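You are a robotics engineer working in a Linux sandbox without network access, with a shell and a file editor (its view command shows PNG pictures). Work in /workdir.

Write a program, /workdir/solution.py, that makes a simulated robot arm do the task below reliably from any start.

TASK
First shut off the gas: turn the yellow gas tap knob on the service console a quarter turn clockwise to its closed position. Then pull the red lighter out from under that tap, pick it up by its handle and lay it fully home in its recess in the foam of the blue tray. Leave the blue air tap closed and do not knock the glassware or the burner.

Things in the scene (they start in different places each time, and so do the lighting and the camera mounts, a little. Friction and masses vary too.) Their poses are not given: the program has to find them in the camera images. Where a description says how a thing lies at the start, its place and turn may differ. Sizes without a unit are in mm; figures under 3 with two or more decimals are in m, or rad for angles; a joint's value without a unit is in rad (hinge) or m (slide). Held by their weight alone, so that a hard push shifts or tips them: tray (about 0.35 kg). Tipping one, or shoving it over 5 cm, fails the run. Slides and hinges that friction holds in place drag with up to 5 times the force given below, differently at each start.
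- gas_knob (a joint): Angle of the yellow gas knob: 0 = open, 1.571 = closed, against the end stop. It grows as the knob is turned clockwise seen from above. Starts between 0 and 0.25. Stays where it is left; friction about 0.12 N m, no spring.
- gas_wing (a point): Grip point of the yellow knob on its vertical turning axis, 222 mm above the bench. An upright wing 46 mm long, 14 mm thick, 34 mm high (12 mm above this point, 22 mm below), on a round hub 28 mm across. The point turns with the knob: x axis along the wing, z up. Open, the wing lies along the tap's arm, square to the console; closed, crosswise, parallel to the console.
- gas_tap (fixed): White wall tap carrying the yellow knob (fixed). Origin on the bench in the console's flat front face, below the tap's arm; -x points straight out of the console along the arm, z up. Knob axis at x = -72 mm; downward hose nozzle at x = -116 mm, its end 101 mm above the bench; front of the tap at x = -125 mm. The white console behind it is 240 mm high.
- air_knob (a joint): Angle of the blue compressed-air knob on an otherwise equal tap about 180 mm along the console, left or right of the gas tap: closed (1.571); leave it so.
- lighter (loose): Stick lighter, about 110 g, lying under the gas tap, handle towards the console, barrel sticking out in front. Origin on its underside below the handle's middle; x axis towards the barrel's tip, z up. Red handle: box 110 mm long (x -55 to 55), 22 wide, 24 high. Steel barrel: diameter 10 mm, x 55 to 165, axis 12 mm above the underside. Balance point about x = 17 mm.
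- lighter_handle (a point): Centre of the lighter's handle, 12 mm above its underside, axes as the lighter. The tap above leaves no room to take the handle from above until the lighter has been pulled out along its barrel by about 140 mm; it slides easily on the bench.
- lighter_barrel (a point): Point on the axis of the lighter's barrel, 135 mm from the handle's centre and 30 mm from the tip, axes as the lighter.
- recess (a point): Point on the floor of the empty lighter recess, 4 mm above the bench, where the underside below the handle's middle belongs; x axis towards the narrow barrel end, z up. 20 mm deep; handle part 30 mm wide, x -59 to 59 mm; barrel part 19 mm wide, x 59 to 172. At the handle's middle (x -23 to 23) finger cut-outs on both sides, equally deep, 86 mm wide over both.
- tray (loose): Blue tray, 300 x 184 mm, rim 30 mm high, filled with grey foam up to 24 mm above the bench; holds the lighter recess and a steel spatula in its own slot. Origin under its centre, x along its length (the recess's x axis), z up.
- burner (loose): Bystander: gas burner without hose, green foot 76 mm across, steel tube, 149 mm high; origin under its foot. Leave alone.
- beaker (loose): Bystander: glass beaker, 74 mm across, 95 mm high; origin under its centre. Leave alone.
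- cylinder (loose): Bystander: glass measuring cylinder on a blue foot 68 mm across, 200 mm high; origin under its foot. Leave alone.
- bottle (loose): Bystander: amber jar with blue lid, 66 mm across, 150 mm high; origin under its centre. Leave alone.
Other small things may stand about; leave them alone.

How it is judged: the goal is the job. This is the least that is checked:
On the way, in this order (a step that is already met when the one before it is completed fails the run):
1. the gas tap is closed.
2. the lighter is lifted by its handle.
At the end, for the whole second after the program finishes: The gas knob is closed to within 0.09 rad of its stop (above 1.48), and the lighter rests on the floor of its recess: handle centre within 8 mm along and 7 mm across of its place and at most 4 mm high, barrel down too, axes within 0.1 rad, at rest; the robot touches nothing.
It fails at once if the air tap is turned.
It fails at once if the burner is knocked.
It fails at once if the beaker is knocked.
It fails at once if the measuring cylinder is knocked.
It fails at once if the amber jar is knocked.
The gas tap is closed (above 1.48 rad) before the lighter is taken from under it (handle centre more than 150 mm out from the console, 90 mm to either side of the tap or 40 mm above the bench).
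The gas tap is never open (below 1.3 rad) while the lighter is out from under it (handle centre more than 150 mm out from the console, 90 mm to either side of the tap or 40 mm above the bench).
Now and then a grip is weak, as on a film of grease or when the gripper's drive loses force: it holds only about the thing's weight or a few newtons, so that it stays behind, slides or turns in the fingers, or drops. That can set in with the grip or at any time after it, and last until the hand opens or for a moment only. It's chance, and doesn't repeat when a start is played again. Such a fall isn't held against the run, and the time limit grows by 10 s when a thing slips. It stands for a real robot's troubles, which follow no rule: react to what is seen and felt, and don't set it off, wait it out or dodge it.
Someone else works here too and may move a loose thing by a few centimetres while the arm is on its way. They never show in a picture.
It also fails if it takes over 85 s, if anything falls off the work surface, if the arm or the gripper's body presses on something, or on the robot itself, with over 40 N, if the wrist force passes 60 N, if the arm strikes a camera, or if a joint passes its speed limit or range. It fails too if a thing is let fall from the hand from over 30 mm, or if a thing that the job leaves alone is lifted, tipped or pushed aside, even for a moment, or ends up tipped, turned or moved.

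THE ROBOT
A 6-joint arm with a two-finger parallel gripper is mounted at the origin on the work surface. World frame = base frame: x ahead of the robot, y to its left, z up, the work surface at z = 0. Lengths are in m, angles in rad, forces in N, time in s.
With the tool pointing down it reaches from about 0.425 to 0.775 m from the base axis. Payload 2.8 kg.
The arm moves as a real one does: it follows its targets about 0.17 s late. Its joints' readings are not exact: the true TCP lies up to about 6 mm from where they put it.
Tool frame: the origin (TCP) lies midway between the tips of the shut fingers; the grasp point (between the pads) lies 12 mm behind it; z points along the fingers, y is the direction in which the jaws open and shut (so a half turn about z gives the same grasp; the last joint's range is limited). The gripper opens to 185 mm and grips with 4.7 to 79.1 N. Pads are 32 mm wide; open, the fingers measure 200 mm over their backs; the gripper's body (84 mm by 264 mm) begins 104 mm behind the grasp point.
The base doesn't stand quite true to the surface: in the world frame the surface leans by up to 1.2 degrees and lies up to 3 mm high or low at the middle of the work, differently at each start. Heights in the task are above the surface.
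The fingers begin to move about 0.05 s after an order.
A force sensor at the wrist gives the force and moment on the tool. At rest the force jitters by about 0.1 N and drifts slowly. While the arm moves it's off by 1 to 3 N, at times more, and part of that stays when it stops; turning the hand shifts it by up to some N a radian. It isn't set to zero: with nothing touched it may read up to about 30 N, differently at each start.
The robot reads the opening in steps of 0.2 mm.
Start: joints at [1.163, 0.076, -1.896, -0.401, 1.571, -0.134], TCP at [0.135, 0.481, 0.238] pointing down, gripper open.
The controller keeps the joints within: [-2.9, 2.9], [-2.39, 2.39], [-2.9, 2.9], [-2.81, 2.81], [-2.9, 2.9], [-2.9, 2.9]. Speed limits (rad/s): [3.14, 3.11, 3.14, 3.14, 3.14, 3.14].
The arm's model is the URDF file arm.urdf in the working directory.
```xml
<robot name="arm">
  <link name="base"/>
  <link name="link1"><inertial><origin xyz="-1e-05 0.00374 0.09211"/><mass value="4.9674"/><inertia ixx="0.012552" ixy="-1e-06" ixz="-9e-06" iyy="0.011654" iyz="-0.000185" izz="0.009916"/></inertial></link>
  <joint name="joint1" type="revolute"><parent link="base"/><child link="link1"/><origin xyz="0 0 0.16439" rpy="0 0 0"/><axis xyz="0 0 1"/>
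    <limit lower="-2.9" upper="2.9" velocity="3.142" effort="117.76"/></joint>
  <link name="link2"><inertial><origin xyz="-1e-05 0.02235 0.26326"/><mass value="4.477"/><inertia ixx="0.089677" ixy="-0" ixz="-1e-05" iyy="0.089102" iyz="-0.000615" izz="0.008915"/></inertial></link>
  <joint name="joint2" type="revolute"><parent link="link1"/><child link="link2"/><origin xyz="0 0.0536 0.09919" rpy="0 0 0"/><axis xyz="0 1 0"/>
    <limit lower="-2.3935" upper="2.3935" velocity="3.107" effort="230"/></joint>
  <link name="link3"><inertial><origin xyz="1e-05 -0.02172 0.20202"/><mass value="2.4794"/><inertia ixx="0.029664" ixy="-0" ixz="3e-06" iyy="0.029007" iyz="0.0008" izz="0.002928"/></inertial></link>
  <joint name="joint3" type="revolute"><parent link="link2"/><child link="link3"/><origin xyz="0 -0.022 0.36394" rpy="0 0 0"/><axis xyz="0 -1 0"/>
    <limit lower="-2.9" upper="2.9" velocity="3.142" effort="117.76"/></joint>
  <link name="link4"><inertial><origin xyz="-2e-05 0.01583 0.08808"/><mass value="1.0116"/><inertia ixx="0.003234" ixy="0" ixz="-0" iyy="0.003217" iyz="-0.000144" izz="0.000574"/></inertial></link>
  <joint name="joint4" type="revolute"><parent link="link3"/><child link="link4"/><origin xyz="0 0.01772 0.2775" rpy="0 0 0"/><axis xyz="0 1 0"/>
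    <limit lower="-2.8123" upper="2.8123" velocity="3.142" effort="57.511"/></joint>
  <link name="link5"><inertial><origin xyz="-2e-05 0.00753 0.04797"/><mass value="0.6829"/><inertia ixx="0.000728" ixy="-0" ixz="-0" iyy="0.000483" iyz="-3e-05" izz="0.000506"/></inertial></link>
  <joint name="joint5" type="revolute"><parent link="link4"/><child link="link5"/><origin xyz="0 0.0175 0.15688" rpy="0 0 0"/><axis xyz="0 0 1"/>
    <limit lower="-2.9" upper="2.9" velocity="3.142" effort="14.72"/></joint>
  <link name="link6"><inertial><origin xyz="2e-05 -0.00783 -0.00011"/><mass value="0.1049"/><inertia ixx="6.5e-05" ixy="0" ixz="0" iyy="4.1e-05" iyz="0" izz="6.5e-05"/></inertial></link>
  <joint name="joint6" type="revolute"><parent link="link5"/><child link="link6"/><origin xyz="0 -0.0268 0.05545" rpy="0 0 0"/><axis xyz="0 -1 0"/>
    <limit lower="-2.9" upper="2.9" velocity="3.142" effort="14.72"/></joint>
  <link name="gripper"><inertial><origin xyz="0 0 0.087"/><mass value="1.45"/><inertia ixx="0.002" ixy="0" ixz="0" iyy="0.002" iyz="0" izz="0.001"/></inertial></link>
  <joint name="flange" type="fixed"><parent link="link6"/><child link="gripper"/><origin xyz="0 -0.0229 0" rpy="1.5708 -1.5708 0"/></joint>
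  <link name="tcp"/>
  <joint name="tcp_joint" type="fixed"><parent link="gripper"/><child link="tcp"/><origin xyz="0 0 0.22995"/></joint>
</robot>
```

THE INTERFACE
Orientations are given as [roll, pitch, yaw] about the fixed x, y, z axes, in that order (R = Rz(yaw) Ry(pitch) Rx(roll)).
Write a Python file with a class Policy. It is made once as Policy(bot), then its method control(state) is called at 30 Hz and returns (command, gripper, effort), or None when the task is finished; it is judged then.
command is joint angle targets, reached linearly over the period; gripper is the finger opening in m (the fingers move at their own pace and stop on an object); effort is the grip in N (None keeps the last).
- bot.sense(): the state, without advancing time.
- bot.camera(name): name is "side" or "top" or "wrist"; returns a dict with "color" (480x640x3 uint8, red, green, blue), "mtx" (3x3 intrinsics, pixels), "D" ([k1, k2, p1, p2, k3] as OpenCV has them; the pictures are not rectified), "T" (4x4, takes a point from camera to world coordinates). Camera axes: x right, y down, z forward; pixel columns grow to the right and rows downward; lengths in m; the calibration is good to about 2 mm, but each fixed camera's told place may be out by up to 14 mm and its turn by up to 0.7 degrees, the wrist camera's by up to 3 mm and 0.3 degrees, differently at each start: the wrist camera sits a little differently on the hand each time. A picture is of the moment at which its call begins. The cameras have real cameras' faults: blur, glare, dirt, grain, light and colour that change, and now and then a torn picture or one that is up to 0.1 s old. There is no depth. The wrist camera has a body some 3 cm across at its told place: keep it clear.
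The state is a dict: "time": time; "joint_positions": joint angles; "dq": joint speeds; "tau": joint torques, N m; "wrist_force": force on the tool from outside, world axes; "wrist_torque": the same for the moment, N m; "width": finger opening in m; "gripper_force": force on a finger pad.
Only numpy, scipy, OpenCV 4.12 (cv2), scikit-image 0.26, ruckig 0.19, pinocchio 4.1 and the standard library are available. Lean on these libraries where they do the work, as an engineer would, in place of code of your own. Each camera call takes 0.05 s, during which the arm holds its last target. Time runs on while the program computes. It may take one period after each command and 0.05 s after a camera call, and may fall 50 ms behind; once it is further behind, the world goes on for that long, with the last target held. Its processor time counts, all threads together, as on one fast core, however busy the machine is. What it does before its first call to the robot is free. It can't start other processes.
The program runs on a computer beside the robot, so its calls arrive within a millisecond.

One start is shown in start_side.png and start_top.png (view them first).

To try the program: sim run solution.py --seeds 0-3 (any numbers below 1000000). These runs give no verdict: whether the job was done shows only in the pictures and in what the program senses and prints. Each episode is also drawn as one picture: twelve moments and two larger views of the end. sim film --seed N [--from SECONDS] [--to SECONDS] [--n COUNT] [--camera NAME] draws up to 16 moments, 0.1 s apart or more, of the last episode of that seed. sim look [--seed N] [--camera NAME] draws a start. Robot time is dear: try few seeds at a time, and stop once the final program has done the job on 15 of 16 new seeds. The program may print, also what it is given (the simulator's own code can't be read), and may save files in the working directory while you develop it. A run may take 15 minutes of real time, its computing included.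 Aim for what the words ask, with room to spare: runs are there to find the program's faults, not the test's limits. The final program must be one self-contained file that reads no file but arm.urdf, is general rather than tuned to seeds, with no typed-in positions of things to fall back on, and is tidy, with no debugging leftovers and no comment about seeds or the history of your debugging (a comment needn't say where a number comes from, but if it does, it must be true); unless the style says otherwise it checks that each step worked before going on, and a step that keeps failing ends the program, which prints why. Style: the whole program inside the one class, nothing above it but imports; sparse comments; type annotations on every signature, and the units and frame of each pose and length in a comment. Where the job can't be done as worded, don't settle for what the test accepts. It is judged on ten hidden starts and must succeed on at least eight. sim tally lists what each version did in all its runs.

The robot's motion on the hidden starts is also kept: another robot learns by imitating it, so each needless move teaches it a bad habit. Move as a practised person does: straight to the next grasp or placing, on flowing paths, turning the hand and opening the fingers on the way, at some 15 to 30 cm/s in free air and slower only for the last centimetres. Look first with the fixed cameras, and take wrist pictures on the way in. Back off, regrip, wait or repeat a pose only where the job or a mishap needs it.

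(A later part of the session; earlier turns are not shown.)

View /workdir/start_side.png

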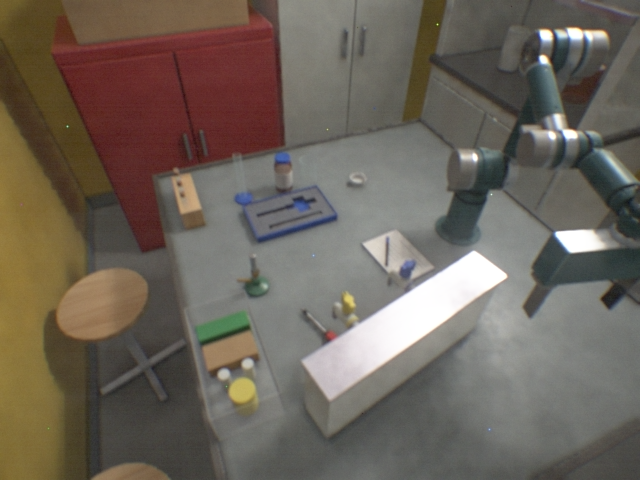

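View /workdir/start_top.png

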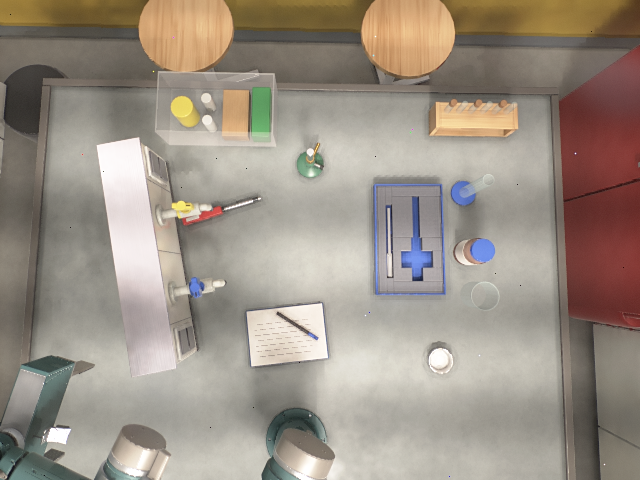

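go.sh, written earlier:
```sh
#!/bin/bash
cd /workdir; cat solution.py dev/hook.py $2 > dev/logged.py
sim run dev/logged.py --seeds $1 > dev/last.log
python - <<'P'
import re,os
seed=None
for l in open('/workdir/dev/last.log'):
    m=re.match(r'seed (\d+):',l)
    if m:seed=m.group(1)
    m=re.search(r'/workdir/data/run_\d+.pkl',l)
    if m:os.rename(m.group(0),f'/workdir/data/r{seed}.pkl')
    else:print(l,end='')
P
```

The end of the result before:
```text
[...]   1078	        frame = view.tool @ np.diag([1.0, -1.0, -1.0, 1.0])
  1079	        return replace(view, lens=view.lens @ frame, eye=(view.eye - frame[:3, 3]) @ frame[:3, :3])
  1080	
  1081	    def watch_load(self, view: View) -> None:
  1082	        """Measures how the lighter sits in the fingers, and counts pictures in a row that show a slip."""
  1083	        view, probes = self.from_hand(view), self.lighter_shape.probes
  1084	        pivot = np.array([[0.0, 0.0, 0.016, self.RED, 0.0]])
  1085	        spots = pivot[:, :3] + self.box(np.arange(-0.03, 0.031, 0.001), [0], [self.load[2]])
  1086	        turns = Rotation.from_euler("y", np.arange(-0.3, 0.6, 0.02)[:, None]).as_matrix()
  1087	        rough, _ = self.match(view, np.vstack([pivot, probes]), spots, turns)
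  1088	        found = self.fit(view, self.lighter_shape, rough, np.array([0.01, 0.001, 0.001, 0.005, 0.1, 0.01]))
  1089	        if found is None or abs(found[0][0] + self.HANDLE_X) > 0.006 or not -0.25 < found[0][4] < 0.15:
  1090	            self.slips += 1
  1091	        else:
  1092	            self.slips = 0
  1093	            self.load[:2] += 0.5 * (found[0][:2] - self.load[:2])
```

```bash
cd /workdir && sed -n 294,326p solution.py; echo -------; sed -n 800,876p solution.py; cat dev/go.sh dev/hook.py dev/rf.py dev/rd.py dev/vis.py; ls dev data; sim tally
```

```text
            reach = np.abs(np.linalg.norm(spots[:, :2], axis=1) - 0.58)
            spot = spots[np.argmin(np.linalg.norm(spots - self.goal(), axis=1) + (gap < 0.025) + (reach > 0.16))]
            self.follow(self.plan_carry(self.goal(), spot), speed=0.2)
            while self.time_left() > 0.15 and self.holds(self.HANDLE_WIDTH):
                yield
        if self.holds(self.HANDLE_WIDTH):
            self.effort = 5.0
            self.move(self.raised(self.bench_z + self.GRIP_Z + 0.005), speed=0.08)
            yield from self.land()
        self.lighter.pose[[0, 1, 5]] = self.hand_now()[[0, 1, 3]]
        yield from self.search_lighter("The lighter slipped" if self.holds(self.HANDLE_WIDTH) else "The lighter fell")

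    def search_lighter(self, reason: str) -> Steps:
        """Lets go, rises for a wider view and finds the lighter whichever way it lies."""
        print(f"{reason}; looking for it again.")
        self.halt()
        self.opening = 0.055
        yield from self.pause(0.2)
        self.move(self.raised(max(self.goal()[2], 0.12)))
        yield from self.until(-0.1)
        guess = np.append(self.lighter.pose[:2], [self.bench_z + 0.008, 0, 0, self.lighter.pose[5]])
        for camera in ("wrist", "wrist", "wrist", "top", "top"):
            view = yield from self.look(camera)
            rough, score = self.sweep(view, self.lighter_shape.probes, guess, 0.3, np.pi)
            flat = self.tray_room(self.lighter_points(rough[[0, 1, 2, 5]], 0.0)).min() > 0.005
            leeway = np.array([0.02, 0.02, 0.015 if camera == "wrist" else 0.001, 0.02, 0.02 if flat else 0.1, 0.3])
            found = self.fit(view, self.lighter_shape, rough, leeway) if score > 0.4 else None
            if found is not None:
                self.lighter = self.Track(self.lighter_shape, found[0], found[1] + np.diag([0, 0, 0.004, 0, 0, 0])**2)
                self.doubt(self.lighter)
                return
        raise self.Failure("no camera shows the lighter")

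-------

    @staticmethod
    def sample(image: np.ndarray, pixels: np.ndarray) -> np.ndarray:
        return cv2.remap(image, pixels.astype(np.float32), None, cv2.INTER_LINEAR)

    # ---- Finding things ----

    def match(self, view: View, probes: np.ndarray, spots: np.ndarray, turns: np.ndarray) -> tuple[np.ndarray, float]:
        """Best pose and score over all turns (3x3) and world spots (m) of the first probe."""
        arms = np.einsum("mij,pj->mpi", turns, probes[:, :3] - probes[0, :3])
        at = (spots @ view.lens[:, :3].T + view.lens[:, 3]).astype(np.float32)
        by = (arms @ view.lens[:, :3].T).astype(np.float32)
        scores = np.zeros((len(spots), len(turns)), np.float32)
        for tone in np.unique(probes[:, 3]).astype(int):
            image = np.clip(view.tones[tone] * 4, -1 if tone == self.DARK else 0, 1) * view.clear
            chosen = probes[:, 3] == tone
            u, v, w = (at[:, i, None] + by[:, chosen, i].ravel() for i in range(3))
            values = cv2.remap(image, u / w, v / w, cv2.INTER_NEAREST)
            scores += values.reshape(*scores.shape, -1) @ probes[chosen, 4].astype(np.float32)
        spot, turn = np.unravel_index(scores.argmax(), scores.shape)
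        origin = spots[spot] - turns[turn] @ probes[0, :3]
        return np.append(origin, pin.rpy.matrixToRpy(turns[turn])), float(scores[spot, turn])

    def sweep(self, view: View, probes: np.ndarray, guess: np.ndarray, reach: float, swing: float,
              step: float = 0.003) -> tuple[np.ndarray, float]:
        """Best pose and score within reach (m) and swing (rad) of a guessed pose."""
        steps = np.arange(-reach, reach + 1e-9, step)
        spots = self.placed(guess, probes[0, :3]) + np.stack(np.meshgrid(steps, steps, [0.0]), -1).reshape(-1, 3)
        tone = np.where(view.clear, view.tones[int(probes[0, 3])], np.float32(0.08))
        strength = self.sample(tone, self.project(view, spots).reshape(len(steps), -1, 2)).ravel()
        order = np.argsort(-strength)[:min(np.count_nonzero(strength > 0.07), 1500)]
        if len(order) == 0:
            return guess, 0.0
        yaws = guess[5] + np.linspace(-swing, swing, 1 + 2 * round(swing / 0.05))
        turns = Rotation.from_euler("xyz", [(guess[3], guess[4], yaw) for yaw in yaws]).as_matrix()
        pose, score = self.match(view, probes, spots[order], turns)
        pose[5] = self.near(pose[5], guess[5])
        return pose, score

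    def trace(self, view: View, shape: Shape, pose: np.ndarray, span: int) -> tuple[np.ndarray, ...]:
        """Looks span pixels to both sides of each visible edge.

        Gives the found edges' points (thing's frame, m), image normals, pixels and tones, and how many were visible."""
        edges = shape.edges
        faces_eye = np.sum((self.local(pose, view.eye) - edges[:, :3]) * edges[:, 7:10], axis=1) > 0
        points = np.column_stack([edges[:, :2], np.where(faces_eye, edges[:, 2], edges[:, 3])])
        pixels, along, outward = (self.project(view, self.placed(pose, points + 0.001 * d))
                                  for d in (0, edges[:, 4:7], edges[:, 7:10]))
        along = (along - pixels) / np.linalg.norm(along - pixels, axis=1, keepdims=True)
        normals = along[:, ::-1] * [1, -1]
        normals *= np.sign(np.sum(normals * (outward - pixels), axis=1, keepdims=True))

        offsets = np.arange(-span - 2, span + 3)
        lines = pixels[:, None] + offsets[:, None] * normals[:, None]
        visible = self.sample(view.clear, lines[:, span - 2:span + 7]).min(1) > 0
        if shape.solids:
            own = np.zeros_like(view.clear)
            for solid in shape.solids:
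                self.paint(view, own, self.placed(pose, solid), 1)
            visible &= self.sample(own, lines[:, span + 4:span + 5])[:, 0] == 0
        profiles = np.zeros(lines.shape[:2], np.float32)
        for tone in np.unique(edges[:, 10]).astype(int):
            rows = edges[:, 10] == tone
            profiles[rows] = np.mean([self.sample(view.tones[tone], lines[rows] + k * along[rows, None])
                                      for k in (-1.5, 0, 1.5)], axis=0)
        fall = (profiles[:, :-2] - profiles[:, 2:]) * (self.sample(view.clear, lines[:, 1:-1]) > 0)
        crests = fall[:, 1:-1] * (fall[:, 1:-1] >= np.maximum(fall[:, :-2], fall[:, 2:]))
        peak = 1 + np.argmax(crests * np.exp(-0.5 * (offsets[2:-2] / span)**2), axis=1)
        before, top, after = (fall[np.arange(len(fall)), peak + k] for k in (-1, 0, 1))
        found = visible & (top > 0.015) & (top >= before) & (top >= after)
        shift = offsets[1:-1][peak] + 0.5 * (after - before) / np.maximum(2 * top - before - after, 1e-6)
        return (points[found], normals[found], (pixels + shift[:, None] * normals)[found],
                edges[found, 10].astype(int), np.count_nonzero(visible))

    def fit(self, view: View, shape: Shape, guess: np.ndarray, leeway: Any) -> tuple[np.ndarray, np.ndarray] | None:
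        """Pose and covariance that lay the shape on the picture's edges; leeway is the guess's spread."""
        # The unknowns are the pose and, for each tone, how many pixels blur pushes its edges out.
#!/bin/bash
cd /workdir; cat solution.py dev/hook.py $2 > dev/logged.py
sim run dev/logged.py --seeds $1 > dev/last.log
python - <<'P'
import re,os
seed=None
for l in open('/workdir/dev/last.log'):
    m=re.match(r'seed (\d+):',l)
    if m:seed=m.group(1)
    m=re.search(r'/workdir/data/run_\d+.pkl',l)
    if m:os.system(f'cat {m.group(0)}* > /workdir/data/r{seed}.pkl; rm {m.group(0)}*')
    elif 'drawn' in l:pass
    else:print(l,end='')
P

import pickle as _pk, time as _tm, sys as _sys
_Base=Policy
class Policy(_Base):
    def __init__(s,bot):
        s.L=[];s.PICS=[];s.EV=[];np.set_printoptions(precision=1,suppress=True,linewidth=200)
        s.fn='/workdir/data/run_%d.pkl'%_tm.time_ns();print(s.fn);s.f=open(s.fn,'wb')
        super().__init__(bot)
    def put(s,*a):
        if s.f.tell()>50e6:s.fn+='+';s.f=open(s.fn,'wb')
        _pk.dump(a,s.f);s.f.flush()
    def develop(s,cam,pic,st):
        s.put('pic',cam,pic,st,s.where(),{k:getattr(s,k).pose.copy() for k in('gas','lighter','tray') if hasattr(s,k)},getattr(s,'load',np.zeros(6)).copy(),s.mount_error.copy(),s.top_error.copy(),s.screens)
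        return super().develop(cam,pic,st)
    def where(s):
        f=_sys._getframe();n=[]
        while f:
            n.append(f.f_code.co_name);f=f.f_back
        return '/'.join(x for x in n[::-1] if x in('survey','shut_gas','pull_out','take_handle','stow','search_lighter','is_home','home_in','recover_load'))
    def stack(s):
        g=s.steps;n=[]
        while g is not None and hasattr(g,'gi_code'):n.append(g.gi_code.co_name);g=g.gi_yieldfrom
        return '/'.join(n[1:])
    def fit(s,view,shape,guess,leeway):
        r=super().fit(view,shape,guess,leeway)
        nm='lighter' if shape is s.lighter_shape else 'tray' if shape is s.tray_shape else 'other'
        if nm=='lighter' and np.abs(guess[:2]).max()<.08:nm='load'
        s.put('fit',s.state['time'],nm,guess.copy(),r,float(np.linalg.norm(view.twist[:3])),view.tool[2,3]);return r
    def blend(s,tr,pose,cov):
        _Base.blend(tr,pose,cov);s.put('blend',tr.pose.copy(),tr.agreed)
    def control(s,st):
        r=super().control(st)
        if r is not None:
            if hasattr(s,'meddle'):r=s.meddle(r)
            s.put('tick',st,s.stack(),s.hand_at(s.clock),s.hand_now(),r[1],r[2],r[0],s.bot.sense()['time'])
        return r
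from vis import *
np.set_printoptions(precision=1)
what=sys.argv[1]
for s in sys.argv[2:]:
    p,out=replay(s);print('==',s,p.mount_error*1e3)
    last=p.fit;res=[]
    def spy(*a):
        r=last(*a);res.append(r);return r
    p.fit=spy
    for r,f in out:
        if r[1]!='wrist' or not r[4].startswith({'knob':'shut_gas','bar':'pull_out','handle':'take_handle'}.get(what,'stow')) or r[3]['time']>19:continue
        v=view(p,r);res.clear()
        if what=='load':
            if 'is_home' in r[4] or 'search' in r[4]:continue
            p.watch_load(v)
        elif what=='tray':
            if 'home_in' not in r[4]:continue
            p.hide_lighter(p.from_hand(v),p.load);p.update(p.tray,v)
        else:p.update(p.gas if what=='knob' else p.lighter,v)
        x=res[-1] if res else None
        print('  %.2f v%.2f z%.3f'%(r[3]['time'],np.linalg.norm(v.twist[:3]),v.tool[2,3]),None if x is None else (x[0]*1e3),'' if x is None else np.sqrt(np.diag(x[1]))*1e3)
import pickle,sys,numpy as np
np.set_printoptions(precision=1,suppress=True,linewidth=200)
def load(seed):
    out=[]
    with open(f'/workdir/data/r{seed}.pkl','rb') as f:
        while True:
            try:out.append(pickle.load(f))
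            except Exception:return out
if __name__=='__main__':
    R=load(sys.argv[1]);a,b=(float(sys.argv[2]),float(sys.argv[3])) if len(sys.argv)>2 else (0,-1);last=None;f0=None
    for r in R:
        if r[0]=='tick':
            st=r[1];f0=st['wrist_force'] if f0 is None else f0;t0=st['wrist_torque'] if last is None else t0
            w=r[2].replace('/look','').replace('home_in/pause','home_in')
            if (b<0 and w!=last) or a<=st['time']<=b:print(f"{st['time']:.2f} {w:32s}",r[3]*1e3,r[4]*1e3,'F',st['wrist_force']-f0,'Mz %.2f'%(st['wrist_torque']-t0)[2],'w %.1f g %.1f'%(st['width']*1e3,st['gripper_force']))
            last=w
        elif r[0]=='fit' and b<0:print(f'     {r[1]:.2f} {r[2]} v{r[5]:.2f} z{r[6]:.3f}',('NONE',r[3]*1e3) if r[4] is None else r[4][0]*1e3)
        elif r[0]=='blend' and b<0:print('                            ->',r[1]*1e3,r[2])
from off import *
from rd import load
import pinocchio as pin
def replay(seed):
    R=load(seed);pics=[r for r in R if r[0]=='pic']
    p=start(dict(st=pics[0][3],top=pics[0][2],wrist=[r for r in pics if r[1]=='wrist'][0][2]));out=[]
    for i,r in enumerate(R):
        if r[0]=='pic':
            fits=[]
            for q in R[i+1:]:
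                if q[0]=='pic':break
                if q[0]=='fit':fits.append(q)
            out.append((r,fits))
    return p,out
def view(p,r):
    p.mount_error,p.top_error,p.screens=r[7],r[8],r[9];p.load=r[6].copy()
    for k,v in r[5].items():getattr(p,k).pose=v.copy()
    return p.develop(r[1],r[2],r[3])
if __name__=='__main__':
    p,out=replay(sys.argv[1]);a,b=float(sys.argv[2]),float(sys.argv[3]);ims=[]
    for r,fits in out:
        if not a<=r[3]['time']<=b:continue
        v=view(p,r);im=und(r[2]);im=(im*min(2.5,230/np.percentile(im,99))).clip(0,255).astype(np.uint8);im[v.clear==0]//=2
        for f in fits:
            sh={'tray':p.tray_shape,'other':p.gas.shape}.get(f[2],p.lighter_shape);vv=p.from_hand(v) if f[2]=='load' else v
            pose=f[3] if f[4] is None else f[4][0]
            for a_ in p.project(vv,p.placed(pose,sh.edges[:,[0,1,3]])):cv2.circle(im,tuple(a_.round().astype(int)),0,(255,0,255) if f[4] is None else (0,255,0),-1)
        cv2.putText(im,'%.2f %s'%(r[3]['time'],r[4]),(5,20),0,.6,(255,255,0),1);ims.append(im[:380,80:560] if len(sys.argv)<5 else im)
    mosaic(ims[:20],'pics/a.png')
data:
e5.pkl
r10.pkl
r11.pkl
r12.pkl
r13.pkl
r14.pkl
r15.pkl
r16.pkl
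r17.pkl
r18.pkl
r19.pkl
r20.pkl
r21.pkl
r22.pkl
r5.pkl
r6.pkl
r7.pkl
r8.pkl
r9.pkl
s0.pkl
s1.pkl
s10.pkl
s11.pkl
s2.pkl
s3.pkl
s4.pkl
s5.pkl
s6.pkl
s7.pkl
s8.pkl
s9.pkl

dev:
an.py
coarse.py
ed.py
ex.log
explore.py
go.sh
grab.log
grab.py
hook.py
jar.py
kin.py
kn.py
kv.py
lag.py
last.log
logged.py
lv.py
mos.py
o2.py
off.py
ortho.py
pk.py
pl.py
rd.py
rf.py
st.py
vis.py
w.py
w2.py
z.py
zz.py
version 1, dev/grab.py: 12 runs, on seeds 0-11; peak wrist force 0 N, highest fall 0 mm, largest shift of a thing to be left alone 0 mm
version 2, dev/explore.py: 3 runs, on seeds 4-6; peak wrist force 60 N, highest fall 0 mm, largest shift of a thing to be left alone 0 mm
version 3, dev/logged.py: 1 runs, on seeds 5; peak wrist force 7 N, highest fall 0 mm, largest shift of a thing to be left alone 0 mm
version 4, dev/logged.py: 6 runs, on seeds 6-11; peak wrist force 37 N, highest fall 4 mm, largest shift of a thing to be left alone 5 mm
version 5, dev/logged.py: 6 runs, on seeds 12-17; peak wrist force 80 N, highest fall 10 mm, largest shift of a thing to be left alone 0 mm
version 6, dev/logged.py: 6 runs, on seeds 16,18-22; peak wrist force 40 N, highest fall 2 mm, largest shift of a thing to be left alone 0 mm
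The program as it stands hasn't run.
```

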